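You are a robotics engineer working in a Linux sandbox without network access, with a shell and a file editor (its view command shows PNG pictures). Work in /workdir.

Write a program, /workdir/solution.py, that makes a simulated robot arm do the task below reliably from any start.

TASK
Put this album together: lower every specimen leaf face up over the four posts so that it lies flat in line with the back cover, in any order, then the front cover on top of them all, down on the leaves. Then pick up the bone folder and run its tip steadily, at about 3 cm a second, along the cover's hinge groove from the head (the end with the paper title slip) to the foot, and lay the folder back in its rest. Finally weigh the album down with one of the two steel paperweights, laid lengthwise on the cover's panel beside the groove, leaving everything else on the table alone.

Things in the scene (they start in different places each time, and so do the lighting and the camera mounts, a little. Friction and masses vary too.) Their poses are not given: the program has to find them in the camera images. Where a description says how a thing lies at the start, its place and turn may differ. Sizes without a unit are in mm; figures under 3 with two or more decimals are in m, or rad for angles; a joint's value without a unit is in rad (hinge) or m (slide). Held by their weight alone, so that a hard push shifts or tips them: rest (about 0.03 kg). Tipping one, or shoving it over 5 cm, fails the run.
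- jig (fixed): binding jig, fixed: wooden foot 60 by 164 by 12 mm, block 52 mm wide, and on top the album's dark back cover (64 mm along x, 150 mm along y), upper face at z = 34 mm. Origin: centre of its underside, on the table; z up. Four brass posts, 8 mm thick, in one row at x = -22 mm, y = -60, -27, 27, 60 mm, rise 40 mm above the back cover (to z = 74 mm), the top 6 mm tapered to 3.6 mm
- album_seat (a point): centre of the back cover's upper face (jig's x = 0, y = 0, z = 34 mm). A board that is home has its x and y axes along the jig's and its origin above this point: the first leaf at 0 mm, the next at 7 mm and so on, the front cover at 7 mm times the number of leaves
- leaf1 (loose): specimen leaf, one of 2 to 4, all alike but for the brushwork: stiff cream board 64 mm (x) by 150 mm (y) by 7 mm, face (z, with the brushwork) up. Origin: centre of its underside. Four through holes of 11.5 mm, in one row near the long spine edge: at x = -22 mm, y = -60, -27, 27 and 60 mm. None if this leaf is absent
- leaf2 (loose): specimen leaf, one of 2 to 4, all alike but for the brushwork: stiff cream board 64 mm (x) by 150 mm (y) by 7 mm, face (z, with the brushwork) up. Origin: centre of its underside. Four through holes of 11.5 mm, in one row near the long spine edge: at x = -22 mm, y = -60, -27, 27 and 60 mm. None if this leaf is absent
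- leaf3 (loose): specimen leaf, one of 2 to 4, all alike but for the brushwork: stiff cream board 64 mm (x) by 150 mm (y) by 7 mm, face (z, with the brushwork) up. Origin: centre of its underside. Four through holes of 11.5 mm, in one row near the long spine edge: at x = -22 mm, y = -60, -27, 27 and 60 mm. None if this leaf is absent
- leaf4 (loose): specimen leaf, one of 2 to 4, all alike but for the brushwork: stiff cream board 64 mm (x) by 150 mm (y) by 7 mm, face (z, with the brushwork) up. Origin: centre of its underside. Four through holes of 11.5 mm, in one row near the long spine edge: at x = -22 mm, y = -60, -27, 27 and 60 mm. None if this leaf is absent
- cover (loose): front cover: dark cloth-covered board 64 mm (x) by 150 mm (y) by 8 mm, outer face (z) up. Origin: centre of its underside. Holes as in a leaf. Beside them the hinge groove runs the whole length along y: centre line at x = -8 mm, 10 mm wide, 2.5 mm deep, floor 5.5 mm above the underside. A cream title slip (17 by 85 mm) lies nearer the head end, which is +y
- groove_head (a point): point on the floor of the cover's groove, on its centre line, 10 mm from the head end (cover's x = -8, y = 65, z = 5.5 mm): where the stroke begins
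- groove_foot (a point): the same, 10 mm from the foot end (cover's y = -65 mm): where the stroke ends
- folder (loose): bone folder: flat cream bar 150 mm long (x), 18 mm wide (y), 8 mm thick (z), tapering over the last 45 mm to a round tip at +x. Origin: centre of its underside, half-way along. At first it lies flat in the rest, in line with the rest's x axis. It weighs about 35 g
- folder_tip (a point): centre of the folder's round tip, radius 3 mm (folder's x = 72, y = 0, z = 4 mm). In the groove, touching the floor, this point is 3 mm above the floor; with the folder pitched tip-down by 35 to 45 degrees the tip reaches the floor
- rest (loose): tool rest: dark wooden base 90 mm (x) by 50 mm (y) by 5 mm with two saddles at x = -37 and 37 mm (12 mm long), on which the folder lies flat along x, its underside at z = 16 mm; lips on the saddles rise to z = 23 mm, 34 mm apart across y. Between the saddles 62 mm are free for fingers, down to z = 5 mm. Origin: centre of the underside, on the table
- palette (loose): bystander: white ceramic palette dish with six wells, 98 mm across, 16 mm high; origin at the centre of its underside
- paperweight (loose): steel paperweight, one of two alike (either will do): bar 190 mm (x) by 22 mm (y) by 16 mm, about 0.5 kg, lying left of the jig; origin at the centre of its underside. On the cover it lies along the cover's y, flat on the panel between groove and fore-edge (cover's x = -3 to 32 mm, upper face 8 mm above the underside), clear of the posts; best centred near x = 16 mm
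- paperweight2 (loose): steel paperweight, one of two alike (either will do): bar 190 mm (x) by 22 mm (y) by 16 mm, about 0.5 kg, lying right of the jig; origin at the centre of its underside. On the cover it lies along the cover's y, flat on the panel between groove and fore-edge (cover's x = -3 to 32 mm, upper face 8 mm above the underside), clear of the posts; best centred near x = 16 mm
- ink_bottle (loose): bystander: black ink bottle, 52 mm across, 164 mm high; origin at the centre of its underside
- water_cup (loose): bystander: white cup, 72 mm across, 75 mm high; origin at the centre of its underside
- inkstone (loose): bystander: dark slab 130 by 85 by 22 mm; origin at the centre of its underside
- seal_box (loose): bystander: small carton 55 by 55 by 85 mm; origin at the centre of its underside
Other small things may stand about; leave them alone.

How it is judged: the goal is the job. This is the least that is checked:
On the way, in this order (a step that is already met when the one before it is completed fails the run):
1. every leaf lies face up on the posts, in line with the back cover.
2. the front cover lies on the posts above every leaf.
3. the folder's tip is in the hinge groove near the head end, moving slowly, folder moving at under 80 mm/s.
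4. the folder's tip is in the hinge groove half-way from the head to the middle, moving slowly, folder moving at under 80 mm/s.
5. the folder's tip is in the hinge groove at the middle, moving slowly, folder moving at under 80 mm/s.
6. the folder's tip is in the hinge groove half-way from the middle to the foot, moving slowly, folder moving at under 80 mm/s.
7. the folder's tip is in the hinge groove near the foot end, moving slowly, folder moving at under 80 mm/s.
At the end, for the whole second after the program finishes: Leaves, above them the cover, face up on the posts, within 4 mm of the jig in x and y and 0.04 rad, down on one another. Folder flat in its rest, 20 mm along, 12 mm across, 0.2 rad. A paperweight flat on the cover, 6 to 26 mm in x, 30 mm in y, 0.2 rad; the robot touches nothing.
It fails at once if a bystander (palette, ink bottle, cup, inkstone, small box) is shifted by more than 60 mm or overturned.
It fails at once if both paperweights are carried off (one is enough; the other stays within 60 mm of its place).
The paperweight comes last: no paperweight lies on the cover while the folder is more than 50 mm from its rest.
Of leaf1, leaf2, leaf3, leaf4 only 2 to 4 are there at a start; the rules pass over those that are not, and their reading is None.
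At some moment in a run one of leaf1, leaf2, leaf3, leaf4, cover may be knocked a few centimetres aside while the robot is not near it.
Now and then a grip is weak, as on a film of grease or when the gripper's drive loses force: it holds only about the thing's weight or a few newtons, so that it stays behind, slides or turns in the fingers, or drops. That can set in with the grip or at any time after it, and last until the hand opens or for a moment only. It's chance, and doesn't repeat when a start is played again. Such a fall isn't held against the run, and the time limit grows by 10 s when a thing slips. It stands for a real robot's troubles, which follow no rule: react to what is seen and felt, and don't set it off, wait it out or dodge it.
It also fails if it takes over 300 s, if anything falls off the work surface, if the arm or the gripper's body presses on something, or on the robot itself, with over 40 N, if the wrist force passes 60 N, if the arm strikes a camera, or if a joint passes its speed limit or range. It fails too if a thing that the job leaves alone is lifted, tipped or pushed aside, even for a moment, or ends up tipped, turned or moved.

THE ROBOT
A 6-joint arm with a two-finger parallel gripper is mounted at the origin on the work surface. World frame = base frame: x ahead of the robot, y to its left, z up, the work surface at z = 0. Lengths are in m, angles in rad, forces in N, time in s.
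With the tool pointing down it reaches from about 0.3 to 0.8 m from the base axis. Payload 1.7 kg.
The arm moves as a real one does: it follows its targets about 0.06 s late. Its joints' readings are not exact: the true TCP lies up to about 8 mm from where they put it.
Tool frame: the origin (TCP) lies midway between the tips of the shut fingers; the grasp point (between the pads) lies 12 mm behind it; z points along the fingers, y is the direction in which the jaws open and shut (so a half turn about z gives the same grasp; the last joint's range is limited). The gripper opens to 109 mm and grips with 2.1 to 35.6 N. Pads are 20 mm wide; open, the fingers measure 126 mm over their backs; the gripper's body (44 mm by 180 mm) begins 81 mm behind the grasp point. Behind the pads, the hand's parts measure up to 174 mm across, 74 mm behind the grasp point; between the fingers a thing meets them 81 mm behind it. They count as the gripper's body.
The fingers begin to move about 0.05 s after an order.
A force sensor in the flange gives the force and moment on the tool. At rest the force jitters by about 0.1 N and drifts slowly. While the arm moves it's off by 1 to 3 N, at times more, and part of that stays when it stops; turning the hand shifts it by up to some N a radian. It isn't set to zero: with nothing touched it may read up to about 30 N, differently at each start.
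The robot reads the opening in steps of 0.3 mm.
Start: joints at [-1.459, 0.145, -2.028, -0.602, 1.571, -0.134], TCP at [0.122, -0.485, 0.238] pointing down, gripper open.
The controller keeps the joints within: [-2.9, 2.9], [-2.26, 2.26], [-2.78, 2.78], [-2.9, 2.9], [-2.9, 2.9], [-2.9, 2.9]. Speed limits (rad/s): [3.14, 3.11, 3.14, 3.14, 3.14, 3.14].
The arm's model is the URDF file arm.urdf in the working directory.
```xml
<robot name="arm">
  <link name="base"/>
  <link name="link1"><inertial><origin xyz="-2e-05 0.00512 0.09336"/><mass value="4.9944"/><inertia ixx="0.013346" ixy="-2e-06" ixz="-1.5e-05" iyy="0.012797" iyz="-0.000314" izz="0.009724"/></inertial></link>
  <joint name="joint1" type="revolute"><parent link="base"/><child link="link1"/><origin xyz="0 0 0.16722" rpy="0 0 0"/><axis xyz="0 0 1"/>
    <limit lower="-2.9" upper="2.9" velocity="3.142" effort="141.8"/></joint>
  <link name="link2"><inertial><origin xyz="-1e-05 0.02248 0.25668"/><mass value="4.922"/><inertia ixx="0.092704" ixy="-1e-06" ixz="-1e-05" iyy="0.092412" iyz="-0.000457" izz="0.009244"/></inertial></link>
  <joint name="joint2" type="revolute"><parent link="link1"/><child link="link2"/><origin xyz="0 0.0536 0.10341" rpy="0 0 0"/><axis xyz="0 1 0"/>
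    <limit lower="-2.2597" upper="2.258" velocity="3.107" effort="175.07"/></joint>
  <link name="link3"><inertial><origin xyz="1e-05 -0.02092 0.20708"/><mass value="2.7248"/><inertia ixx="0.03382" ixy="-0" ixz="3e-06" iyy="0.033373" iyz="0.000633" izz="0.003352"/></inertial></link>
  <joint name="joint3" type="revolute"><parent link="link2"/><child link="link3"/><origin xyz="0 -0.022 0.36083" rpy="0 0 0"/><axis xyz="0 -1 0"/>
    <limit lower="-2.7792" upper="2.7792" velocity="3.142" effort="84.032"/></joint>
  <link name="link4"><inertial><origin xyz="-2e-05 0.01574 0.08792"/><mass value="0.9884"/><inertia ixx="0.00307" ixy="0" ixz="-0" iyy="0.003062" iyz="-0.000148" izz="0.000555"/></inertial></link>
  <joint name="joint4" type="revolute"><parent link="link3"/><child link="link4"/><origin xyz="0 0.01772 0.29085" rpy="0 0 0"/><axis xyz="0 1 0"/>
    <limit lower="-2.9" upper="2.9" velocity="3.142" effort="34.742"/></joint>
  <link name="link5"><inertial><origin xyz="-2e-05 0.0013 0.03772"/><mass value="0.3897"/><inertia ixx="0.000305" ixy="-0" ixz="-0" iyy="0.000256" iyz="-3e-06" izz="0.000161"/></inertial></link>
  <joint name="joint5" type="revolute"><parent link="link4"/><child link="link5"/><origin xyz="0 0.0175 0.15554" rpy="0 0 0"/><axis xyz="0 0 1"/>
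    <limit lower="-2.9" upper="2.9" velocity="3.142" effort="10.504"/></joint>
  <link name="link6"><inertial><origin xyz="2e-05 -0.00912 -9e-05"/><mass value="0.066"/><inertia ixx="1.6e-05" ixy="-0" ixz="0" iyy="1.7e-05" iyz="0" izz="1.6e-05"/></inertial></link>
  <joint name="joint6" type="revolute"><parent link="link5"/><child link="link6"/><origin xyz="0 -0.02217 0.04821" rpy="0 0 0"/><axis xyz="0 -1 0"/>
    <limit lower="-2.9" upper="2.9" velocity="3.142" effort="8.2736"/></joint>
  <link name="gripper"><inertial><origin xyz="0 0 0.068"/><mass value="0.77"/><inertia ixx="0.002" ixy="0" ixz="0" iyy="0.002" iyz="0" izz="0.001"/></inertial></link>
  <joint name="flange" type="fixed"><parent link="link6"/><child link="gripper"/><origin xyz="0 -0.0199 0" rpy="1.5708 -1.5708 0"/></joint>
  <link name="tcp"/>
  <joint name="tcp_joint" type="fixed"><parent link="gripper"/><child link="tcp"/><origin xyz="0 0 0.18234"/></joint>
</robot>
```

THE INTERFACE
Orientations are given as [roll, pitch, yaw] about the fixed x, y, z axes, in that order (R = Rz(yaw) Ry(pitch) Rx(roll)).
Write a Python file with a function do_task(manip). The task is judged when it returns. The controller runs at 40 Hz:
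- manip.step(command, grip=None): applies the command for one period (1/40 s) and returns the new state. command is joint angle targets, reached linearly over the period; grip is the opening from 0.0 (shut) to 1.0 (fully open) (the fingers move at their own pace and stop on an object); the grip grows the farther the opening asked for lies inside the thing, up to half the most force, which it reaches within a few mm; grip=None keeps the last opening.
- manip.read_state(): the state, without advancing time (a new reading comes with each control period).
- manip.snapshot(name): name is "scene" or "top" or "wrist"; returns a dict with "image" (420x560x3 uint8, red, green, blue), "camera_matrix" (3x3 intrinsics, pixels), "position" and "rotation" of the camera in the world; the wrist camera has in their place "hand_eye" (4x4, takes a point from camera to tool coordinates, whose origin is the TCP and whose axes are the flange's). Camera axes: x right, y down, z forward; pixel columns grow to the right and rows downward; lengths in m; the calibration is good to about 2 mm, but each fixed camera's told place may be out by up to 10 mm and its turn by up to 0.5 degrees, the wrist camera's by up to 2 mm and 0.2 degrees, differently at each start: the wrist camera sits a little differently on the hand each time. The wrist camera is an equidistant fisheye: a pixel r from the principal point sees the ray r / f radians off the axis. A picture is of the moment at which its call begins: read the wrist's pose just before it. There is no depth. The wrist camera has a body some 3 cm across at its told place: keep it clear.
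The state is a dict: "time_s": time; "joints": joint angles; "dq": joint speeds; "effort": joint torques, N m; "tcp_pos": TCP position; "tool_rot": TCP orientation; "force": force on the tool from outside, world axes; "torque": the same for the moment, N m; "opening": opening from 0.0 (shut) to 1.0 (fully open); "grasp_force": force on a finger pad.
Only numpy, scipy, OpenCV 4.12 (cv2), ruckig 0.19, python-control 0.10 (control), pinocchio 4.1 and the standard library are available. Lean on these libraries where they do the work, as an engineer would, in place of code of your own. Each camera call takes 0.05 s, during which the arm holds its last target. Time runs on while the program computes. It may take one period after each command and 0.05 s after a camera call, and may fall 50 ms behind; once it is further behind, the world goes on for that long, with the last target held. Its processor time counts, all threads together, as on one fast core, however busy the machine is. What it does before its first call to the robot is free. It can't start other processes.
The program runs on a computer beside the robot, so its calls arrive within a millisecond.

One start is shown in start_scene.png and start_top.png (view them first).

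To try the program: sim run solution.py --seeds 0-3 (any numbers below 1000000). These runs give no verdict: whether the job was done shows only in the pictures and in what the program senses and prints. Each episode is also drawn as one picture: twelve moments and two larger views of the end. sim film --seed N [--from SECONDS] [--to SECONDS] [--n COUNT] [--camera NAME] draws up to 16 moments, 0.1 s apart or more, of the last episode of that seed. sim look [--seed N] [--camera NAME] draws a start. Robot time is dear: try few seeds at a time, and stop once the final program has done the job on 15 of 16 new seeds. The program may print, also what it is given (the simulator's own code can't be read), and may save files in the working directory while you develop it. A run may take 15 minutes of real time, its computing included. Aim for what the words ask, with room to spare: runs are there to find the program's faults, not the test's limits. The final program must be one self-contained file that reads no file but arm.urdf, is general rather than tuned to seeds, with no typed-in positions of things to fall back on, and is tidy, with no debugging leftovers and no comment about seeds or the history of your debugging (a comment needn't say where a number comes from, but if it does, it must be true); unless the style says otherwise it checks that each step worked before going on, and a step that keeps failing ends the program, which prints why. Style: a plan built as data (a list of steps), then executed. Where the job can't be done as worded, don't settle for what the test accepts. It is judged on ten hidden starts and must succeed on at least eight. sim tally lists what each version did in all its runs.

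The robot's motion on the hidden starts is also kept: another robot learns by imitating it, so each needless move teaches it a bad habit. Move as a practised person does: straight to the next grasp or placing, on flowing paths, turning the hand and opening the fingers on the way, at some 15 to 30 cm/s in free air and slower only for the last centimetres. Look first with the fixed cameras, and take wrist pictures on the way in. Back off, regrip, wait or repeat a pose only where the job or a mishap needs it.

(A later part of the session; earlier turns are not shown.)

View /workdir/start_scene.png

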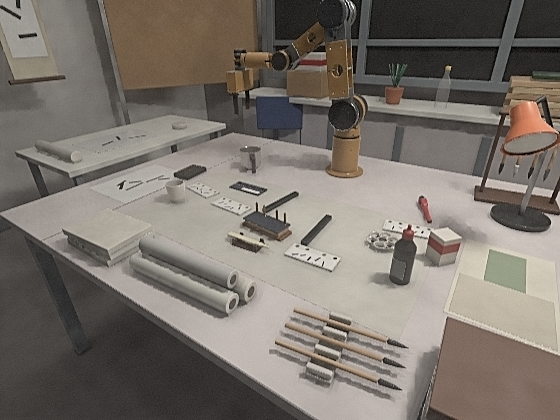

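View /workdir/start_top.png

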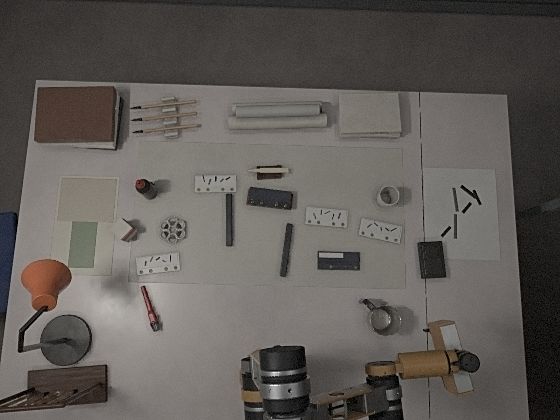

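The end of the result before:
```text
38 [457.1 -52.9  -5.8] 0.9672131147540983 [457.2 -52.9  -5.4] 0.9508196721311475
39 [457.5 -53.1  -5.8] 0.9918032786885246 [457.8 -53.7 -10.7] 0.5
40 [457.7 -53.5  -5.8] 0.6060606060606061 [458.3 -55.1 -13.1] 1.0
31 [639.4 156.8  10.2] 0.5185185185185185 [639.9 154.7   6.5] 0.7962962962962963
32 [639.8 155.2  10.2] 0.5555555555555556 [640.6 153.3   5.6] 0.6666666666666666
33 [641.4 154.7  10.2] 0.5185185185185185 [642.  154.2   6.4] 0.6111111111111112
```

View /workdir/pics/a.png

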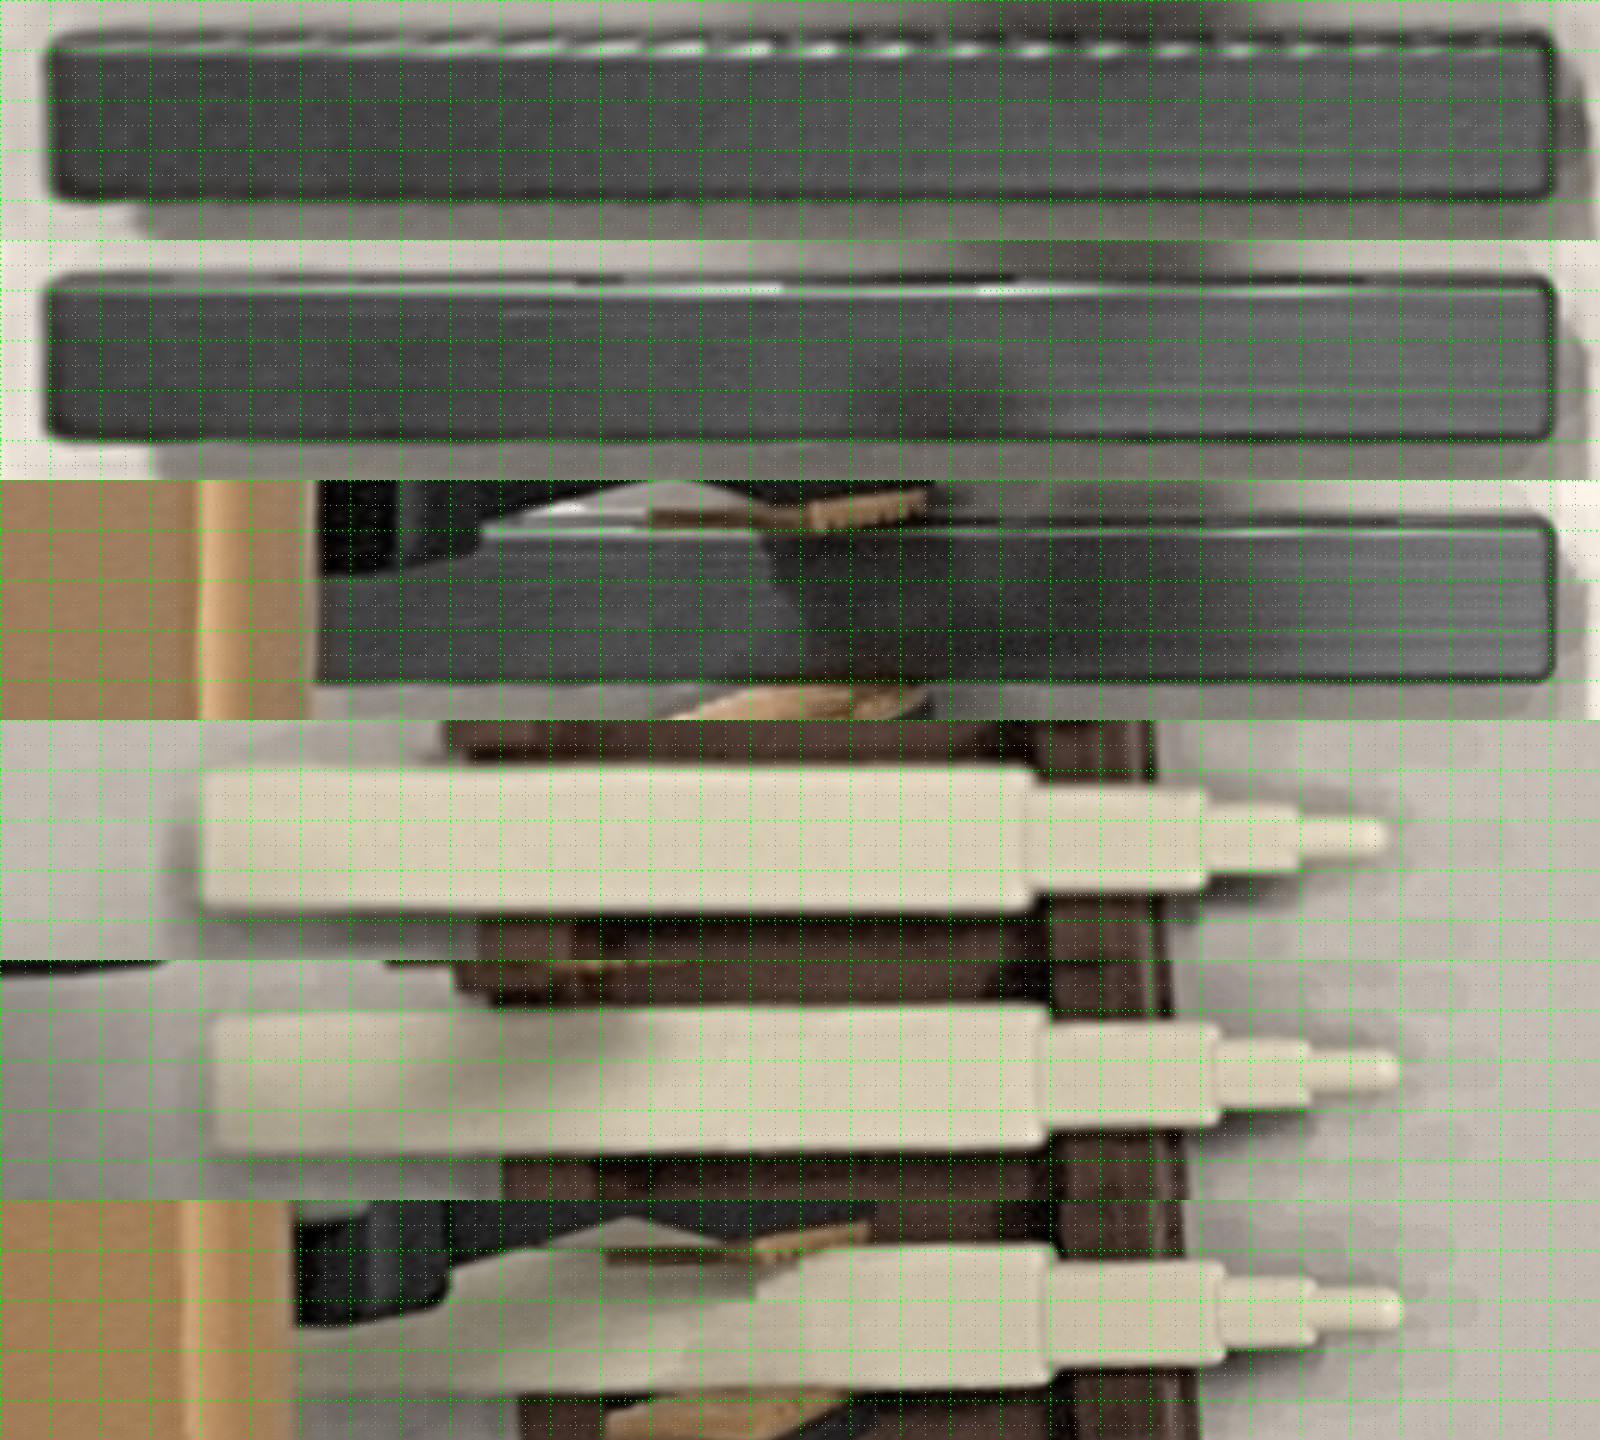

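```bash
cd /workdir; python3 - <<'E'
s=open('part1.py').read()
s=s.replace('''    half = [(-75, 0), (-75, -9), (30, -9), (30, -6.5), (52, -6.5), (52, -4.5), (62.5, -4.5),
            (62.5, -3), (73.5, -3), (75, 0)]
    edges = polyline(half + [(x, -y) for x, y in half[-2::-1]], 7.5, 1, wall=7.0, spacing=2.0)
    edges["part"][edges["point"][:, 0] > 0.029] = MARKS
''','''    half = [(-74.7, 0), (-74.7, -8.8), (29.6, -8.8), (29.6, -6.2), (51.6, -6.2), (51.6, -4.2),
            (62.4, -4.2), (62.4, -2.4), (73.2, -2.4), (74.5, 0)]
    edges = polyline(half + [(x, -y) for x, y in half[-2::-1]], 7, 1, wall=6, spacing=2.0)
    taper = edges["point"][:, 0] > 0.029
    edges["part"][taper], edges["point"][taper, 2], edges["wall"][taper] = MARKS, 0.0055, 0.003
''')
s=s.replace('''LYING = (0.05, 0.05, 0.005, 0.004, 0.004, 1.0)
ANYHOW = (0.05, 0.05, 0.02, 0.3, 0.3, 1.0)
''','''LYING = (0.05, 0.05, 0.005, 0.004, 0.004, 1.0)
ANYHOW = {0: (0.05, 0.05, 0.01, 0.003, 0.2, 1.0),       # by the thing's long axis: bars, boards
          1: (0.05, 0.05, 0.02, 0.3, 0.3, 1.0)}
IN_HAND = {0: (0.004, 0.0003, 0.002, 0.002, 0.1, 0.003),
           1: (0.0003, 0.004, 0.003, 0.1, 0.005, 0.003)}
''')
s=s.replace('''    peak = (middle >= fall[:, :-2]) & (middle > fall[:, 2:]) & (middle > 3 + 0.025 * np.abs(values[:, 3:-3]))
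    best = np.argmax(peak * np.abs(middle) * np.exp(-0.5 * (offsets / reach) ** 2), 1)
''','''    contrast = middle / (np.abs(values[:, 3:-3]) + 20)
    peak = (middle >= fall[:, :-2]) & (middle > fall[:, 2:]) & (middle > 4) & (contrast > 0.035)
    best = np.argmax(peak * contrast * np.exp(-0.5 * (offsets / reach) ** 2), 1)
''')
s=s.replace('''    """Fit a shape's edges to a picture. Support is the share of them met, in the worst part."""''','''    """Fit a shape's edges to a picture, searching within each of `reaches` pixels in turn."""''')
s=s.replace('''    _, _, offset, seen = find_edges(view, shape, pose, 2)
    met''','''    return Fit(pose, support(view, shape, pose))


def support(view, shape, pose):
    """The share of the shape's edges that the picture bears out, in the worse of its two parts."""
    _, _, offset, seen = find_edges(view, shape, pose, 2)
    met''')
s=s.replace('''    return Fit(pose, min(shares))
''','''    return min(shares)


def best(fits):
    return max(fits, key=lambda found: found.support)


def fit_around(view, shape, pose, spread):
    """Fit from several starts, so as not to settle on the edge of a shadow."""
    nudges = [(0.003, 0, 0), (-0.003, 0, 0), (0, 0.003, 0), (0, -0.003, 0)]
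    return best([fit(view, shape, pose, spread)]
                + [fit(view, shape, pose @ frame(nudge), spread, (3, 2, 2)) for nudge in nudges])
''').replace("best = np.argmax(peak","pick = np.argmax(peak").replace("rows, best","rows, pick").replace("offsets[best]","offsets[pick]")
open('part1.py','w').write(s)
E
cat > part2.py <<'E'


def search_fallen(view, shape, centre, heights, extent):
    """Fits of a thing that may lie any way round, at any of the heights, and leaning on something."""
    yaws = np.arange(0, np.pi if shape is WEIGHT else 2 * np.pi, np.pi / 24)
    leans = [(0, 0), (0, 0.3), (0, -0.3)] + ([(0.3, 0), (-0.3, 0), (0, 0.6), (0, -0.6)] if shape.long_axis else [])
    fits = []
    for height in heights:
        for pose in search(view, shape, np.r_[centre[:2], height], extent, yaws, 0.004, 3):
            fits.append(best(fit(view, shape, pose @ frame(rpy=(*lean, 0)), ANYHOW[shape.long_axis], (9, 6, 4, 2, 2))
                             for lean in leans))
    return fits


def as_held(view, shape, pose):
    """The shape to watch for slips by: the edges that this picture shows, with a leaf's brushwork."""
    edges = shape.edges.copy()
    if shape is LEAF:
        xs, ys = np.arange(-12, 29) * MM, np.arange(-70, 71) * MM
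        slope = view.slopes(pose @ frame((0, 0, shape.size[2])), xs, ys, shape.channel)
        strength = np.linalg.norm(slope, axis=-1)
        row, column = (index[::3] for index in np.nonzero(strength > 0.09))
        out = np.c_[-slope[row, column] / strength[row, column, None], 0 * row]
        points = np.c_[xs[column], ys[row], 0 * row + shape.size[2]]
        if len(points) > 20:
            edges["part"] = EXTRAS
            edges = np.r_[edges, edge_rows(points / MM, np.cross((0, 0, 1), out), out, 1, part=MARKS)]
    elif shape is COVER:
        edges["part"][edges["part"] == OUTLINE] = EXTRAS
    else:
        edges["part"] = OUTLINE
    _, gain, offset, _ = find_edges(view, replace(shape, edges=edges), pose, 2)
    edges["point"] += edges["out"] * (offset / (gain * (edges["out"] @ pose[:3, :3].T)).sum(1))[:, None]
    return replace(shape, edges=edges[np.isfinite(offset)])


def find_bottles(view):
    """Where the top picture shows a small round red cap, as the tall ink bottle has."""
    red, green, _ = np.moveaxis(view.image, -1, 0)
    _, _, boxes, centres = cv2.connectedComponentsWithStats((red > 1.5 * green + 10).astype(np.uint8))
    places = []
    for (_, _, width, height, area), centre in zip(boxes[1:], centres[1:]):
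        if area > 15 and max(width, height) < 15:
            ray = view.pose[:3, :3] @ np.linalg.solve(view.matrix, [*centre, 1])
            places.append(view.pose[:3, 3] + ray * (0.16 - view.pose[2, 3]) / ray[2])
    return places


def clutter(view, thing_pose, shape, shifts):
    """Share of strong edges where the open fingers would land, for grasps along a board."""
    across = np.arange(shape.width / 2 + 0.004, shape.width / 2 + FINGER_GAP + 0.012, MM)
    along = np.arange(-0.045, 0.045, MM)
    plane = thing_pose @ frame((0, 0, shape.size[2]))
    busy = np.hstack([np.linalg.norm(view.slopes(plane, side * across, along, GREY), axis=-1) > 0.045
                      for side in (1, -1)])
    return np.array([busy[np.abs(along - shift) < 0.014].mean() for shift in shifts])


# ---------------------------------------------------------------- motion

FAST, BRISK, GENTLE, SLOW = 0.28, 0.16, 0.06, 0.012
JOINT_LIMITS = np.array([2.9, 2.26, 2.78, 2.9, 2.9, 2.9])
JOINT_STEP = 2.7 * DT
XY, Z, TURN = [0, 1], [2], [3, 4, 5]


class Glide:
    """A smooth, straight move by `delta` in hand coordinates, from rest to rest."""

    def __init__(self, delta, speed):
        self.delta, self.time = delta, 0.0
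        length, angle = max(np.linalg.norm(delta[:3]), 1e-5), max(np.linalg.norm(delta[3:]), 1e-5)
        acceleration = min(1.0, 6 * speed)
        task, self.profile = ruckig.InputParameter(1), ruckig.Trajectory(1)
        task.current_position, task.target_position = [0.0], [1.0]
        task.max_velocity = [min(speed / length, 1.6 / angle)]
        task.max_acceleration = [min(acceleration / length, 5.0 / angle)]
        task.max_jerk = [min(6 * acceleration / length, 30.0 / angle, 1500.0)]
        ruckig.Ruckig(1).calculate(task, self.profile)

    def left(self):
        return self.delta * (1 - self.profile.at_time(min(self.time, self.profile.duration))[0][0])


class Arm:
    """Drives the hand in coordinates x, y, z, roll, pitch, yaw; all angles zero is pointing down."""

    def __init__(self, manip):
        self.manip = manip
        self.model = pin.buildModelFromUrdf("arm.urdf")
        self.data, self.tcp = self.model.createData(), self.model.getFrameId("tcp")
        self.state = manip.read_state()
        self.joints, self.trim = np.array(self.state["joints"]), np.zeros(6)
        self.sent = deque([self.joints] * 4, maxlen=4)
        self.goal, self.glides = self.coordinates(self.tool), []
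        self.grip, self.held_width = 1.0, None
        self.lifts = deque([self.state["force"][2]], maxlen=10)

    @property
    def tool(self):
        return frame(self.state["tcp_pos"], self.state["tool_rot"])

    @property
    def opening(self):
        return self.state["opening"] * MAX_OPENING

    @property
    def height(self):
        return self.state["tcp_pos"][2]

    def lift(self, samples):
        """Upward force on the hand, averaged over the latest readings."""
        return np.mean(list(self.lifts)[-samples:])

    @staticmethod
    def coordinates(tool):
        """Hand coordinates of a pose, with the yaw that keeps the last joint within half a turn."""
        rpy = pin.rpy.matrixToRpy(tool[:3, :3] * (1, -1, -1))
        bearing = np.arctan2(tool[1, 3], tool[0, 3])
        rpy[2] = bearing + (rpy[2] - bearing + np.pi) % (2 * np.pi) - np.pi
        return np.r_[tool[:3, 3], rpy]

    def solve(self, x, joints):
        rotation = pin.rpy.rpyToMatrix(x[3] + np.pi, x[4], x[5])
        for _ in range(3):
            jacobian = pin.computeFrameJacobian(self.model, self.data, joints, self.tcp, pin.LOCAL_WORLD_ALIGNED)
            now = pin.updateFramePlacement(self.model, self.data, self.tcp)
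            error = np.r_[x[:3] - now.translation, pin.log3(rotation @ now.rotation.T)]
            joints = joints + jacobian.T @ np.linalg.solve(jacobian @ jacobian.T + 1e-6 * np.eye(6), error)
        return joints

    def can_reach(self, tool, margin):
        joints = self.joints
        for x in np.linspace(self.goal - self.left(), self.coordinates(tool), 10):
            joints = self.solve(x, joints)
        return np.all(np.abs(joints) < JOINT_LIMITS - margin) and np.allclose(self.solve(x, joints), joints, atol=1e-3)

    def left(self):
        """What remains of the moves under way."""
        return sum((glide.left() for glide in self.glides), np.zeros(6))

    def to_go(self, axes=XY + Z + TURN):
        """Length of the remaining way; a turn counts as the way of a point 8 cm from the TCP."""
        return np.linalg.norm((self.left() * (1, 1, 1, 0.08, 0.08, 0.08))[axes])

    def move_by(self, delta, speed=FAST):
        self.goal = self.goal + delta
        self.glides.append(Glide(np.array(delta, float), speed))

    def move(self, tool, axes=XY + Z + TURN, speed=FAST):
        """Start a move to a pose, along the given axes only, on top of the moves under way."""
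        delta = np.zeros(6)
        delta[axes] = (self.coordinates(tool) - self.goal)[axes]
        self.move_by(delta, speed)

    def move_to_height(self, z, speed=FAST):
        self.move_by([0, 0, z - self.goal[2], 0, 0, 0], speed)

    def halt(self):
        """Drop the moves under way and stay at the height reached."""
        self.goal, self.glides = self.goal - self.left(), []
        self.goal[2] = self.height

    def brake(self):
        """Drop the moves under way and coast to rest."""
        before = self.left()
        for glide in self.glides:
            glide.time += DT
        velocity = before - self.left()
        self.goal, self.glides = self.goal - before, []
        for share in np.linspace(1, 0, 2 + int(np.linalg.norm(velocity[:3]) / 0.001))[1:]:
            self.goal = self.goal + share * velocity
            self.tick()

    def open_to(self, width):
        self.grip = float(np.clip(width / MAX_OPENING, 0, 1))

    def tick(self):
        """One control period. `trim` works against the joints' friction, which makes them trail."""
        for glide in self.glides:
            glide.time += DT
        self.glides = [glide for glide in self.glides if glide.time < glide.profile.duration]
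        step = self.solve(self.goal - self.left(), self.joints) - self.joints
        step /= max(1, np.abs(step).max() / JOINT_STEP)
        self.joints = np.clip(self.joints + step, 0.02 - JOINT_LIMITS, JOINT_LIMITS - 0.02)
        self.sent.append(self.joints)
        self.state = self.manip.step(self.joints + self.trim, self.grip)
        due = 0.2 * self.sent[0] + 0.8 * self.sent[1]
        self.trim += 0.12 * (1.2 * np.clip(due - self.state["joints"], -0.005, 0.005) - self.trim)
        self.lifts.append(self.state["force"][2])
        if self.held_width and self.opening < self.held_width - 0.005:
            self.held_width = None
            raise Mishap("it slipped from the fingers")

    def snapshot(self, camera):
        """A picture, and the hand's pose at that moment."""
        self.state = self.manip.read_state()
        self.sent.extend([self.joints] * 2)
        return self.manip.snapshot(camera), self.tool

    def run(self, until=lambda: False):
        """Go on until the condition holds or all moves are done."""
        while self.glides and not until():
            self.tick()

    def wait(self, seconds, until=lambda: False):
        for _ in range(round(seconds / DT)):
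            if until():
                break
            self.tick()

    def feel_down(self, limit, samples=1):
        """Finish the moves under way, but stop and return True if the hand is pushed up by `limit`."""
        zero, settle = self.lift(10), 3
        while settle:
            settle -= not self.glides
            self.tick()
            if self.lift(samples) - zero > limit:
                self.halt()
                return True
        return False


# ---------------------------------------------------------------- the job

TRAVEL_Z = 0.10             # fingertips of the empty hand on its way
CARRY_Z = POST_TOP + 0.014  # underside of a carried thing
FINGER_Z = 0.004            # least height of the TCP over what lies below the fingers
STROKE_PITCH, STROKE_SPEED, STROKE_FORCE = np.radians(40), 0.03, 2.0
ATTEMPTS = 5


@dataclass(eq=False)
class Thing:
    shape: Shape
    pose: np.ndarray
    lost: bool = False          # its pose is only where it was last known to be
    disturbed: bool = False     # it has fallen, so it may not lie level on the table


class Binder:
    def __init__(self, manip):
        self.arm = Arm(manip)
        self.hand_eye = self.calibrate_wrist()
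        self.top_error = np.zeros(3)    # what the top camera's findings are out by
        self.table_points = []          # where the wrist camera has seen the table
        self.jig_measured = False
        self.held = self.held_shape = self.in_hand = self.picked_from = None
        self.stacked = []
        self.find_things()

    # ---- looking

    def calibrate_wrist(self):
        """Correct the wrist camera's told place by where it sees the open fingers."""
        picture, _ = self.arm.snapshot("wrist")
        told = picture["hand_eye"]
        found = fit(View(picture, told, True), FINGERS, np.eye(4), (0.003,) * 3 + (1e-4, 1e-4, 0.002), (7, 5, 3, 2, 2))
        return inv(found.pose) @ told if found.support > 0.7 else told

    def top_view(self):
        picture, _ = self.arm.snapshot("top")
        return View(picture, frame(picture["position"] + self.top_error, picture["rotation"]), False)

    def wrist_view(self):
        picture, tool = self.arm.snapshot("wrist")
        view = View(picture, tool @ self.hand_eye, True)
        view.hide_hand(tool, self.arm.opening)
        return view

    def find_things(self):
        view, taken = self.top_view(), []

        def claim(shape, least, most, needed, height=0.0):
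            things = []
            for found in survey(view, shape, height, most + 3):
                free = all(apart(found.pose, pose) > 0.045 for pose in taken)
                if free and found.support > needed and len(things) < most:
                    things.append(Thing(shape, found.pose))
                    taken.append(found.pose)
            if len(things) < least:
                raise Mishap(f"the top camera does not show the {shape.name}")
            return things

        self.leaves = claim(LEAF, 2, 4, 0.65)
        self.cover, = claim(COVER, 1, 1, 0.5)
        self.jig, = claim(JIG, 1, 1, 0.35)
        self.folder, = claim(FOLDER, 1, 1, 0.4, SADDLE_Z)
        self.weights = claim(WEIGHT, 1, 2, 0.55)
        self.rest = Thing(REST, raised(self.folder.pose, -SADDLE_Z))
        self.bottles = find_bottles(view)

    def note_table(self, seen, expected):
        """Note a board seen on the table. The first one tells what the top camera is out by."""
        if not self.table_points:
            self.top_error = seen[:3, 3] - expected[:3, 3]
            if apart(seen, expected) > 0.03:
                self.top_error[:2] = 0
            for thing in (*self.leaves, self.cover, self.jig, self.folder, self.rest, *self.weights):
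                thing.pose = frame(self.top_error) @ thing.pose
            self.bottles = [place + self.top_error for place in self.bottles]
        self.table_points.append(seen[:3, 3])

    def table_z(self, pose):
        """Height of the table under a pose as the arm reads it, from a plane through the points seen."""
        if not self.table_points:
            return 0.0
        points = np.array(self.table_points)
        mean = points.mean(0)
        spread = points - mean
        slope = np.linalg.solve(spread[:, :2].T @ spread[:, :2] + 0.05 ** 2 * np.eye(2), spread[:, :2].T @ spread[:, 2])
        return mean[2] + slope @ (pose[:2, 3] - mean[:2])

    def is_another(self, thing, pose):
        """Whether a leaf seen at this pose is one of the other leaves."""
        return thing.shape is LEAF and any(
            apart(pose, leaf.pose) < 0.02 and abs(pose[2, 3] - leaf.pose[2, 3]) < 0.0035
            for leaf in self.leaves if leaf is not thing)

    def locate(self, view, thing, extent, turn):
        """Fit a thing near where it is expected. Only a board is wide enough to show its height."""
        shape, centre = thing.shape, thing.pose[:3, 3].copy()
        if thing.disturbed:
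            return fit_around(view, shape, thing.pose, ANYHOW[shape.long_axis])
        if not shape.long_axis:
            centre[2] = self.table_z(thing.pose) + (SADDLE_Z if shape is FOLDER else 0)
        spread = LYING if shape.long_axis else ON_TABLE
        poses = search(view, shape, centre, extent, yaw_of(thing.pose) + np.arange(-turn, turn + 0.01, 0.1), 0.003, 2)
        fits = [fit_around(view, shape, poses[0], spread), fit(view, shape, poses[1], spread)]
        return max(fits, key=lambda f: f.support - 2 * apart(f.pose, thing.pose) - self.is_another(thing, f.pose))

    def glance_from_top(self, thing):
        """Follow a board that has been knocked aside, unless the arm hides it."""
        view = self.top_view()
        yaws = yaw_of(thing.pose) + np.arange(-0.9, 0.91, 0.15)
        poses = search(view, thing.shape, thing.pose[:3, 3], 0.07, yaws, 0.004, 2)
        fits = [fit(view, thing.shape, pose, ON_TABLE, (2, 2)) for pose in poses]
        fits = [f for f in fits if f.support > 0.7 and not self.is_another(thing, f.pose)]
        if fits:
            thing.pose = best(fits).pose

    def look_down_on(self, thing):
        """Look for a lost thing with the wrist camera, from above where it may be."""
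        arm = self.arm
        x, y = thing.pose[:2, 3]
        self.set_off(frame((x, y, 0), (np.pi, 0, arm.goal[5])), 0.17, POST_TOP)
        arm.run()
        view, table = self.wrist_view(), self.table_z(thing.pose)
        heights = [table + 0.005] + ([table + 0.03, table + 0.06] if apart(thing.pose, self.jig.pose) < 0.2 else [])
        fits = search_fallen(view, thing.shape, thing.pose[:3, 3], heights, 0.12)
        others = [weight.pose for weight in self.weights if weight is not thing and thing.shape is WEIGHT]
        fits = [f for f in fits if f.support > 0.55 and f.pose[2, 3] > table - 0.008
                and not self.is_another(thing, f.pose) and all(apart(f.pose, pose) > 0.03 for pose in others)]
        print("   lookdown", [(round(f.support, 2), self.arm.coordinates(f.pose @ frame(rpy=(np.pi, 0, 0))).round(3)) for f in fits])
        if fits:
            thing.pose, thing.lost, thing.disturbed = best(fits).pose, False, True

    def find_lost(self, thing):
        """Find a lost thing: close by with the wrist camera, else from the top with the arm aside."""
        self.look_down_on(thing)
        if thing.lost:
            side = -1 if thing.pose[1, 3] > 0 else 1
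            self.arm.move(frame((0.3, side * 0.25, 0.22), (np.pi, 0, np.pi / 2)))
            self.arm.run()
            others = [other.pose for other in (*self.leaves, *self.weights)
                      if other is not thing and other.shape is thing.shape]
            fits = [f for f in survey(self.top_view(), thing.shape, self.table_z(thing.pose), 8)
                    if all(apart(f.pose, pose) > 0.04 for pose in others)]
            if fits:
                thing.pose = fits[0].pose
            self.look_down_on(thing)
        if thing.lost:
            raise Mishap(f"the {thing.shape.name} cannot be found")

    def check_hold(self, view):
        """See whether the held thing has shifted in the fingers, and return by how much."""
        shape, tool = self.held_shape, view.pose @ inv(self.hand_eye)
        expected = tool @ self.in_hand
        unmoved = support(view, shape, expected)
        print("   hold", shape.name, round(unmoved, 2))
        if unmoved > 0.7:
            return 0.0
        turned = [tool @ frame(rpy=(0, pitch, 0)) @ self.in_hand for pitch in (0, -0.12, 0.12, -0.3, 0.3)]
        found = best(fit(view, shape, pose, IN_HAND[shape.long_axis]) for pose in turned)
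        print("   slip?", round(found.support, 2), (twist(inv(expected) @ found.pose) * 1e3).round(1))
        if found.support > max(0.55, unmoved + 0.15):
            self.in_hand = inv(tool) @ found.pose
            return shape.shift(found.pose, expected)
        if unmoved < 0.25:
            self.lay_aside()
            raise Mishap(f"the {shape.name} has turned in the fingers")
        return 0.0

    def hide_held(self, view):
        view.hide(apply(view.pose @ inv(self.hand_eye) @ self.in_hand, self.held.shape.corners()))

    # ---- picking up and putting down

    def grasp_pose(self, thing, flip, shift):
        """The hand's pose for a grasp, kept off the table beside a thing that leans."""
        shape = thing.shape
        depth = max(shape.grip_z, FINGER_Z) if thing.disturbed else shape.grip_z
        tool = (thing.pose @ frame(rpy=(0, 0, shape.long_axis * np.pi / 2))
                @ frame((shape.grip_shift + shift, 0, depth), (np.pi, 0, flip)))
        if not thing.disturbed:
            return tool
        lean = np.arcsin(tool[2, 1])
        low_pad = frame((0, -np.sign(lean) * shape.width / 2, 0))
        tool = tool @ low_pad @ frame(rpy=(np.sign(lean) * np.clip(abs(lean) - 0.15, 0, 0.3), 0, 0)) @ inv(low_pad)
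        reach = shape.width / 2 + FINGER_GAP + 0.008
        lowest = tool[2, 3] - abs(tool[2, 0]) * 0.01 - abs(tool[2, 1]) * reach
        return tool @ frame((0, 0, -max(0, self.table_z(tool) + FINGER_Z - 0.001 - lowest)))

    def choose_flip(self, thing):
        """Which way round to grasp: with the camera over the posts or the tip, where the arm can."""
        costs = {}
        for flip in (0, np.pi):
            tool = self.grasp_pose(thing, flip, 0)
            if self.arm.can_reach(tool, 0.08):
                turn = abs(self.arm.coordinates(tool)[5] - self.arm.goal[5])
                blocked = all(self.near_bottle(self.grasp_pose(thing, flip, shift)) for shift in thing.shape.shifts)
                costs[flip] = (turn if thing.shape is WEIGHT else flip) + 10 * blocked
        if not costs:
            raise Mishap(f"the {thing.shape.name} is out of reach")
        return min(costs, key=costs.get)

    def choose_grasp(self, thing, flip, view=None):
        """The grasp nearest the middle that keeps clear of the bottle and of clutter in the view."""
        shifts = thing.shape.shifts
        tools = [self.grasp_pose(thing, flip, shift) for shift in shifts]
        costs = 2.5 * np.abs(shifts) + [self.near_bottle(tool) for tool in tools]
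        if view and thing.shape.long_axis:
            costs += clutter(view, thing.pose, thing.shape, shifts)
            print("   costs", costs.round(2))
        return tools[np.argmin(costs)]

    def near_bottle(self, tool):
        """Whether the wrist camera or the gripper's body would come close to the bottle."""
        for place in self.bottles:
            x, y, _ = apply(inv(tool), place)
            to_camera = np.hypot(x - self.hand_eye[0, 3], y - self.hand_eye[1, 3])
            to_body = np.hypot(max(abs(x) - 0.022, 0), max(abs(y) - 0.09, 0))
            if to_camera < 0.042 or to_body < 0.036:
                return True
        return False

    def set_off(self, tool, height, clear):
        """Rise to `height`, and bend towards the place above `tool` once higher than `clear`."""
        arm = self.arm
        if arm.goal[2] < height:
            arm.move_to_height(height)
        arm.run(lambda: arm.height > clear)
        arm.move(raised(tool, height - tool[2, 3]))

    def approach(self, thing):
        """Bring the open fingers down round a thing, measuring it on the way in."""
        arm, shape = self.arm, thing.shape
        flip = self.choose_flip(thing)
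        tool = self.choose_grasp(thing, flip)
        hover = 0.035 if thing.disturbed else 0.02
        self.set_off(tool, max(TRAVEL_Z, tool[2, 3] + 0.06), min(arm.height + 0.02, POST_TOP - 0.012))
        arm.run(lambda: arm.height > POST_TOP + 0.005)
        arm.open_to(shape.width + 2 * FINGER_GAP)
        arm.run(lambda: arm.to_go() < 0.07)
        arm.move(tool @ frame((0, 0, -hover - 0.02)), speed=BRISK)
        arm.run(lambda: arm.to_go(XY + TURN) < 0.01)
        for _ in range(3):
            view = self.wrist_view()
            found = self.locate(view, thing, 0.06, 0.6)
            print("   look", shape.name, round(found.support, 2), (twist(inv(thing.pose) @ found.pose) * 1e3).round(1), round(arm.height, 3))
            if found.support < 0.45 or self.is_another(thing, found.pose):
                thing.lost = True
                raise Mishap(f"the {shape.name} is not where it was expected")
            surprise = shape.shift(found.pose, thing.pose)
            if shape.long_axis and not thing.disturbed:
                self.note_table(found.pose, thing.pose)
            thing.pose = found.pose
            tool = self.choose_grasp(thing, flip, view)
            if not arm.can_reach(tool, 0.025):
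                raise Mishap(f"the {shape.name} needs the hand the other way round")
            if surprise < 0.035:
                break
            arm.move(tool @ frame((0, 0, -hover - 0.02)))
            arm.run(lambda: arm.to_go() < 0.004)
        arm.move(tool @ frame((0, 0, -hover)), speed=BRISK)
        arm.run(lambda: arm.to_go(XY + TURN) < 0.002 and arm.to_go(Z) < 0.012)
        arm.move(tool, speed=SLOW if thing.disturbed else GENTLE)
        if arm.feel_down(6):
            arm.move_to_height(arm.height + 0.003)
            arm.run()
            if arm.height > tool[2, 3] + 0.006:
                thing.lost = True
                raise Mishap(f"a finger met something beside the {shape.name}")
        print("   at", (twist(inv(tool) @ arm.tool) * 1e3).round(1))

    def pick(self, thing):
        """Take a thing in hand, unless it is there already, and measure how it sits."""
        arm, shape = self.arm, thing.shape
        if self.held is thing:
            return
        self.approach(thing)
        arm.open_to(shape.width - 0.010)
        arm.wait(0.5, lambda: arm.state["grasp_force"] > 12)
        arm.wait(0.05)
        if abs(arm.opening - shape.width) > 0.004:
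            arm.open_to(shape.width + 2 * FINGER_GAP)
            arm.wait(0.3)
            thing.lost = True
            raise Mishap(f"the fingers missed the {shape.name}")
        view = self.wrist_view()
        centred = inv(arm.tool) @ thing.pose
        centred[1, 3] *= thing.disturbed and shape.long_axis
        expected = arm.tool @ centred
        if thing.disturbed and shape.long_axis:
            found = fit_around(view, shape, expected, ANYHOW[1])
        else:
            found = fit(view, shape, expected, (0.002, 0.002, 0.0005 if shape.long_axis else 1e-5, 0.002, 0.002, 0.02), (4, 3, 2))
        print("   inhand", round(found.support, 2), (twist(inv(expected) @ found.pose) * 1e3).round(1), round(arm.opening, 4), round(arm.state["grasp_force"], 1))
        thing.pose = found.pose if found.support > 0.4 else expected
        self.held, self.held_shape = thing, as_held(view, shape, thing.pose)
        self.in_hand, self.picked_from = inv(arm.tool) @ thing.pose, arm.tool
        arm.held_width = arm.opening

    def tool_for(self, pose):
        """The hand's pose that puts the held thing at `pose`."""
        return pose @ inv(self.in_hand)

    def carry(self, pose):
        """Lift the held thing and start it on its way to above `pose`, clear of the posts."""
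        tool = self.tool_for(raised(pose, CARRY_Z + self.table_z(pose) - pose[2, 3]))
        clear = self.arm.height + (0.04 if self.held.disturbed else 0.015)
        self.set_off(tool, max(tool[2, 3], clear), clear)

    def release(self):
        arm, width = self.arm, self.held.shape.width
        self.held.pose = arm.tool @ self.in_hand
        self.held = arm.held_width = None
        arm.open_to(width + 2 * FINGER_GAP)
        arm.wait(0.6, lambda: arm.opening > width + FINGER_GAP)

    def set_down(self, pose, limit):
        """Lower the held thing to `pose`, or until it bears on something, and let go."""
        arm = self.arm
        arm.move(self.tool_for(raised(pose, 0.01)), speed=BRISK)
        arm.run(lambda: arm.to_go(XY + TURN) < 0.002 and arm.to_go(Z) < 0.008)
        arm.move(self.tool_for(pose), Z, GENTLE / 2)
        touched = arm.feel_down(limit)
        print("   set down", touched, round(arm.height - self.tool_for(pose)[2, 3], 4))
        self.release()

    def lay_aside(self):
        """Put a badly held thing down where it was picked up, to grasp it anew."""
        arm, thing = self.arm, self.held
        self.set_off(self.picked_from, arm.height + 0.05, arm.height + 0.04)
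        arm.run(lambda: arm.to_go() < 0.005)
        arm.move(raised(self.picked_from, 0.002), speed=GENTLE)
        arm.feel_down(8)
        self.release()
        thing.lost = True

    def recover(self):
        """Come to rest after a mishap, and note a thing that has left the hand."""
        arm, thing = self.arm, self.held
        if thing and arm.held_width is None:
            thing.pose, thing.lost, self.held = arm.tool @ self.in_hand, True, None
            arm.open_to(thing.shape.width + 2 * FINGER_GAP)
        arm.brake()

    # ---- steps of the plan

    def seat(self):
        """Where the next board belongs."""
        return self.jig.pose @ frame((0, 0, SEAT_Z + len(self.stacked) * LEAF_THICKNESS))

    def is_seated(self, board):
        return board.shape.shift(board.pose, self.seat()) < 0.0045

    def stack(self, board):
        """Lower a board over the posts."""
        if board.lost:
            self.find_lost(board)
        elif self.stacked and not self.held and not board.disturbed:
            self.glance_from_top(board)
        if self.held or not self.is_seated(board):
            self.pick(board)
            self.thread(board)
        self.stacked.append(board)

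    def measure_jig(self):
        """Come in from the side, so that the held board leaves the posts in sight, and fit the jig."""
        self.carry(self.seat() @ frame((0.038 if self.in_hand[1, 0] > 0 else -0.085, 0, 0)))
        self.arm.run(lambda: self.arm.to_go() < 0.01)
        view = self.wrist_view()
        self.check_hold(view)
        self.hide_held(view)
        found = self.locate(view, self.jig, 0.04, 0.1)
        print("   jig", round(found.support, 2), (twist(inv(self.jig.pose) @ found.pose) * 1e3).round(1))
        if found.support < 0.45:
            raise Mishap("the wrist camera does not show the jig")
        self.jig.pose, self.jig_measured = found.pose, True
        self.table_points.append(found.pose[:3, 3])

    def thread(self, board):
        arm, shape = self.arm, self.held_shape
        if self.jig_measured:
            self.carry(self.seat())
            arm.run(lambda: arm.to_go() < 0.008)
            self.check_hold(self.wrist_view())
        else:
            self.measure_jig()
        seat = self.seat()
        arm.move(self.tool_for(seat), XY + TURN)
        arm.run(lambda: arm.to_go() < 0.004)
        arm.move(self.tool_for(raised(seat, 0.0005)), Z, GENTLE)
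        touched = arm.feel_down(7)
        print("   seat", touched, (twist(inv(seat) @ arm.tool @ self.in_hand) * 1e3).round(1))
        depth = self.jig.pose[2, 3] + POST_TOP - (arm.tool @ self.in_hand)[2, 3]
        if depth < 0.008:
            self.jig_measured = bool(self.stacked)
            raise Mishap(f"the {shape.name} caught on the posts")
        self.release()
        found = fit(self.wrist_view(), shape, seat, (0.003, 0.003, 0.005, 0.05, 0.02, 0.03), (4, 3, 2))
        print("   placed", round(found.support, 2), (twist(inv(seat) @ found.pose) * 1e3).round(1))
        board.pose = found.pose
        if found.support < 0.5 or not self.is_seated(board):
            board.lost = True
            raise Mishap(f"the {shape.name} does not lie down on the posts")

    def folder_at(self, point):
        """The folder's pose with its tip resting on a point of the cover, leaning towards the foot."""
        tip = frame(point + (0, 0, TIP_RADIUS), (0, STROKE_PITCH, np.pi / 2))
        return self.cover.pose @ tip @ frame(-FOLDER_TIP)

    def crease(self):
        """Draw the folder's tip along the groove, from head to foot, under a light load."""
        arm = self.arm
        if self.held:
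            self.put_folder_back()
        if self.folder.lost:
            self.find_lost(self.folder)
        self.pick(self.folder)
        start = self.tool_for(self.folder_at(GROOVE_HEAD))
        clearance = CARRY_Z + self.table_z(start) - apply(self.cover.pose, GROOVE_HEAD)[2]
        self.set_off(start, start[2, 3] + clearance, arm.height + (0.05 if self.folder.disturbed else 0.025))
        arm.run(lambda: arm.to_go() < 0.008)

        view = self.wrist_view()
        self.check_hold(view)
        self.hide_held(view)
        found = fit(view, COVER, self.cover.pose, (0.002, 0.002, 0.001, 0.002, 0.002, 0.01), (4, 3, 2))
        print("   cover", round(found.support, 2), (twist(inv(self.cover.pose) @ found.pose) * 1e3).round(1))
        if found.support > 0.4:
            self.cover.pose = found.pose
        start = self.tool_for(self.folder_at(GROOVE_HEAD))
        arm.move(raised(start, 0.005), speed=BRISK)
        arm.run(lambda: arm.to_go() < 0.002)
        arm.move(raised(start, -0.006), Z, SLOW)
        zero = arm.lift(10)
        touched = arm.feel_down(STROKE_FORCE, samples=2)
        print("   groove", touched, round(arm.height - start[2, 3], 4))
        if not touched:
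            raise Mishap("the folder's tip did not bear on the groove")
        arm.move_by(np.r_[self.cover.pose[:3, :3] @ (GROOVE_FOOT - GROOVE_HEAD), 0, 0, 0], STROKE_SPEED)
        sunk = 0.0
        while arm.glides:
            arm.tick()
            step = np.clip(sunk + 0.00002 * np.clip(STROKE_FORCE - (arm.lift(2) - zero), -4, 2), -0.0015, 0.003) - sunk
            sunk += step
            arm.goal[2] -= step
        print("   sunk", sunk)
        if self.check_hold(self.wrist_view()) > 0.008:
            raise Mishap("the folder shifted in the fingers during the stroke")

    def in_rest(self):
        offset = twist(inv(self.rest.pose) @ raised(self.folder.pose, -SADDLE_Z))
        return np.all(np.abs(offset) < (0.014, 0.009, 0.005, 0.15, 0.08, 0.14))

    def put_folder_back(self):
        arm, folder = self.arm, self.folder
        if folder.lost:
            self.find_lost(folder)
            if self.in_rest():
                return
        self.pick(folder)
        home = self.tool_for(raised(self.rest.pose, SADDLE_Z))
        self.set_off(home, max(arm.height + 0.025, TRAVEL_Z), arm.height + (0.04 if folder.disturbed else 0.008))
        arm.run(lambda: arm.to_go() < 0.07)
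        arm.move(raised(home, 0.05), Z, BRISK)
        arm.run(lambda: arm.to_go(XY + TURN) < 0.008)
        view = self.wrist_view()
        self.check_hold(view)
        self.hide_held(view)
        found = self.locate(view, self.rest, 0.04, 0.3)
        print("   rest", round(found.support, 2), (twist(inv(self.rest.pose) @ found.pose) * 1e3).round(1))
        if found.support > 0.5:
            self.rest.pose = found.pose
        self.set_down(raised(self.rest.pose, SADDLE_Z), 5)
        found = fit(self.wrist_view(), FOLDER, folder.pose, (0.005, 0.005, 0.0005, 0.002, 0.02, 0.05))
        print("   folder", round(found.support, 2), (twist(inv(folder.pose) @ found.pose) * 1e3).round(1))
        folder.pose, folder.disturbed = found.pose, False
        if found.support < 0.4 or not self.in_rest():
            folder.lost = True
            raise Mishap("the folder does not lie in its rest")

    def on_panel(self, weight):
        pose = inv(self.cover.pose) @ weight.pose
        offset = np.r_[pose[:3, 3] - PANEL_SPOT, pose[0, 0], tilt_of(pose)]
        return np.all(np.abs(offset) < (0.006, 0.02, 0.005, 0.08, 0.05))

    def weigh_down(self, weight):
        arm = self.arm
        if weight.lost:
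            self.find_lost(weight)
            if self.on_panel(weight):
                return
        self.pick(weight)
        spots = [self.cover.pose @ frame(PANEL_SPOT, (0, 0, side * np.pi / 2)) for side in (1, -1)]
        spot = min(spots, key=lambda s: abs(arm.coordinates(self.tool_for(s))[5] - arm.goal[5]))
        self.carry(spot)
        arm.run(lambda: arm.to_go() < 0.015)
        self.set_down(spot, 10)
        arm.move_to_height(arm.height + 0.06)
        arm.run()
        found = fit(self.wrist_view(), WEIGHT, spot, ON_TABLE)
        print("   weight", round(found.support, 2), (twist(inv(spot) @ found.pose) * 1e3).round(1))
        weight.pose = found.pose
        if found.support < 0.3 or not self.on_panel(weight):
            weight.lost = True
            raise Mishap("the paperweight does not lie on the cover's panel")

    def make_plan(self):
        """The job as a list of steps: name, action, arguments."""
        leaves = sorted(self.leaves, key=lambda leaf: apart(leaf.pose, self.arm.tool))
        weight = min(self.weights, key=lambda w: apart(w.pose, self.rest.pose) + apart(w.pose, self.jig.pose))
        return [*((f"stack leaf {number}", self.stack, [leaf]) for number, leaf in enumerate(leaves, 1)),
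                ("stack the cover", self.stack, [self.cover]),
                ("crease the hinge", self.crease, []),
                ("put the folder back", self.put_folder_back, []),
                ("weigh the album down", self.weigh_down, [weight])]

    def execute(self, name, action, arguments):
        """Do one step, again if need be; returns whether it worked."""
        for attempt in range(ATTEMPTS):
            print(f"{self.arm.state['time_s']:5.1f} s  {name}")
            try:
                if attempt:
                    self.recover()
                action(*arguments)
                return True
            except Mishap as mishap:
                print(f"         {mishap}")
        self.arm.held_width = None
        self.arm.brake()
        return False


def do_task(manip):
    try:
        binder = Binder(manip)
    except Mishap as mishap:
        print(f"Stopped: {mishap}.")
        return
    for name, action, arguments in binder.make_plan():
        if not binder.execute(name, action, arguments):
            print(f"Stopped: the step '{name}' failed {ATTEMPTS} times.")
            return
    print("The album is bound.")
E
python3 - <<'E'
s=open('/workdir/part1.py').read()
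s=s.replace("MAX_OPENING = 0.109\n","MAX_OPENING = 0.109\nFINGER_GAP = 0.007      # between each open finger and the thing to be grasped\n")
s=s.replace("SEAT_Z, LEAF_THICKNESS = 0.034, 0.007\n","SEAT_Z, LEAF_THICKNESS, SADDLE_Z = 0.034, 0.007, 0.016\nPANEL_SPOT = np.array([16, 0, 8]) * MM\n")
s=s.replace('''    def corners(self):''','''    @property
    def shifts(self):
        """How far from the grasp point it may be taken, to keep clear of its neighbours."""
        return np.array([0, -8, 8, -16, 16, -24, 24] if self.long_axis else [0]) * MM

    def corners(self):''')
open('/workdir/part1.py','w').write(s)
E
cat part1.py part2.py > solution.py; sim run dev.py --seeds 1-2
```

```text
seed 1: ran (17.41 s, 0.76 s of it while the program computed)
  peaks (forces smoothed over 0.04 s; joint_speed as a share of its limit): {'wrist_N': 7.69, 'joint_speed': 0.36}
  printed:
      0.1 s  stack leaf 1
       look leaf 0.99 [  7.4 -13.3  -5.3   0.1   0.4   5.5] 0.096
       costs [0.   0.02 0.02 0.04 0.04 0.06 0.07]
       at [ 0.1  0.   0.1  0.1  0.1 -0.1]
       inhand 0.77 [-0.  -0.5  0.3  0.4 -0.1  0.8] 0.0636 17.8
       hold leaf 0.98
       jig 0.66 [-0.4 -1.1 -1.7  0.   0.1  8.3]
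       seat True [-0.8  0.4  0.9  1.   2.1  0.1]
       placed 0.98 [-0.1  0.1  1.1  0.9  3.4 -0.1]
      7.6 s  stack leaf 2
       look leaf 0.98 [-0.6 -5.   1.1 -1.1  0.1  0.4] 0.094
       costs [0.   0.03 0.02 0.05 0.04 0.08 0.06]
       at [-0.3 -0.2  0.8  0.9 -1.2  0.1]
       inhand 0.72 [-0.1  0.4  0.  -0.2  0.1 -0.3] 0.0636 17.8
       hold leaf 1.0
       seat True [-0.  -0.   1.2 -0.1  0.   0.1]
       placed 1.0 [ 0.4 -0.1  1.3 12.6 -0.8  1.1]
     14.3 s  stack leaf 3
       look leaf 1.0 [-0.5 -1.7 -0.8 -0.1  0.3  7.2] 0.095
       costs [0.01 0.04 0.02 0.06 0.04 0.09 0.07]
    Traceback (most recent call last):
      File "/workdir/dev.py", line 16, in do_task
        try:S.do_task(r)
            ~~~~~~~~~^^^
      File "/workdir/solution.py", line 1121, in do_task
        if not binder.execute(name, action, arguments):
               ~~~~~~~~~~~~~~^^^^^^^^^^^^^^^^^^^^^^^^^
      File "/workdir/solution.py", line 1105, in execute
        action(*arguments)
        ~~~~~~^^^^^^^^^^^^
      File "/workdir/solution.py", line 942, in stack
        self.pick(board)
        ~~~~~~~~~^^^^^^^
      File "/workdir/solution.py", line 858, in pick
        self.approach(thing)
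        ~~~~~~~~~~~~~^^^^^^^
      File "/workdir/solution.py", line 844, in approach
        arm.move(tool, speed=SLOW if thing.disturbed else GENTLE)
        ~~~~~~~~^^^^^^^^^^^^^^^^^^^^^^^^^^^^^^^^^^^^^^^^^^^^^^^^^
      File "/workdir/solution.py", line 511, in move
        self.move_by(delta, speed)
        ~~~~~~~~~~~~^^^^^^^^^^^^^^
      File "/workdir/solution.py", line 505, in move_by
        self.glides.append(Glide(np.array(delta, float), speed))
                           ~~~~~^^^^^^^^^^^^^^^^^^^^^^^^^^^^^^^
      File "/workdir/solution.py", line 436, in __init__
        ruckig.Ruckig(1).calculate(task, self.profile)
        ~~~~~~~~~~~~~~~~~~~~~~~~~~^^^^^^^^^^^^^^^^^^^^
    ruckig.RuckigError: 
    [ruckig] error in step 1, dof: 0 input: 
    inp.current_position = [0]
    inp.current_velocity = [0]
    inp.current_acceleration = [0]
    inp.target_position = [1]
    inp.target_velocity = [0]
    inp.target_acceleration = [0]
    inp.max_velocity = [2.999999999999999]
    inp.max_acceleration = [17.99999999999999]
    inp.max_jerk = [108]
    inp.max_position = [inf]
    inp.min_position = [-inf]
    
    
    tag 7413 end 16.1083
seed 2: ran (10.49 s, 0.72 s of it while the program computed)
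  peaks (forces smoothed over 0.04 s; joint_speed as a share of its limit): {'wrist_N': 13.2, 'joint_speed': 0.39}
  printed:
      0.1 s  stack leaf 1
       look leaf 1.0 [-12.4  -1.7  -6.   -0.8  -0.1   8.2] 0.098
       costs [0.   0.03 0.02 0.05 0.04 0.07 0.06]
       at [-0.1 -0.1  0.2  0.3  0.1  0.3]
       inhand 0.64 [ 0.3 -0.7  0.9  0.1 -0.1 -3.5] 0.064 17.8
       hold leaf 1.0
       jig 0.78 [-2.  -4.7 -0.4 -0.7 -0.   4. ]
       seat True [-1.1  0.   1.2  0.1  2.7  0. ]
       placed 1.0 [-0.1 -0.2  1.  -9.1  3.8 -0.4]
      7.4 s  stack leaf 2
       look leaf 1.0 [-1.2 -1.   0.1 -0.6  0.6  7.6] 0.095
       costs [0.   0.02 0.02 0.04 0.04 0.06 0.06]
    Traceback (most recent call last):
      File "/workdir/dev.py", line 16, in do_task
        try:S.do_task(r)
            ~~~~~~~~~^^^
      File "/workdir/solution.py", line 1121, in do_task
        if not binder.execute(name, action, arguments):
               ~~~~~~~~~~~~~~^^^^^^^^^^^^^^^^^^^^^^^^^
      File "/workdir/solution.py", line 1105, in execute
        action(*arguments)
        ~~~~~~^^^^^^^^^^^^
      File "/workdir/solution.py", line 942, in stack
        self.pick(board)
        ~~~~~~~~~^^^^^^^
      File "/workdir/solution.py", line 858, in pick
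        self.approach(thing)
        ~~~~~~~~~~~~~^^^^^^^
      File "/workdir/solution.py", line 844, in approach
        arm.move(tool, speed=SLOW if thing.disturbed else GENTLE)
        ~~~~~~~~^^^^^^^^^^^^^^^^^^^^^^^^^^^^^^^^^^^^^^^^^^^^^^^^^
      File "/workdir/solution.py", line 511, in move
        self.move_by(delta, speed)
        ~~~~~~~~~~~~^^^^^^^^^^^^^^
      File "/workdir/solution.py", line 505, in move_by
        self.glides.append(Glide(np.array(delta, float), speed))
                           ~~~~~^^^^^^^^^^^^^^^^^^^^^^^^^^^^^^^
      File "/workdir/solution.py", line 436, in __init__
        ruckig.Ruckig(1).calculate(task, self.profile)
        ~~~~~~~~~~~~~~~~~~~~~~~~~~^^^^^^^^^^^^^^^^^^^^
    ruckig.RuckigError: 
    [ruckig] error in step 1, dof: 0 input: 
    inp.current_position = [0]
    inp.current_velocity = [0]
    inp.current_acceleration = [0]
    inp.target_position = [1]
    inp.target_velocity = [0]
    inp.target_acceleration = [0]
    inp.max_velocity = [2.999999999999999]
    inp.max_acceleration = [18]
    inp.max_jerk = [108]
    inp.max_position = [inf]
    inp.min_position = [-inf]
    
    
    tag 6772 end 9.1917
seed 1 drawn, picture: /workdir/pics/film_12_1.png
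seed 2 drawn, picture: /workdir/pics/film_12_2.png
2 run
```

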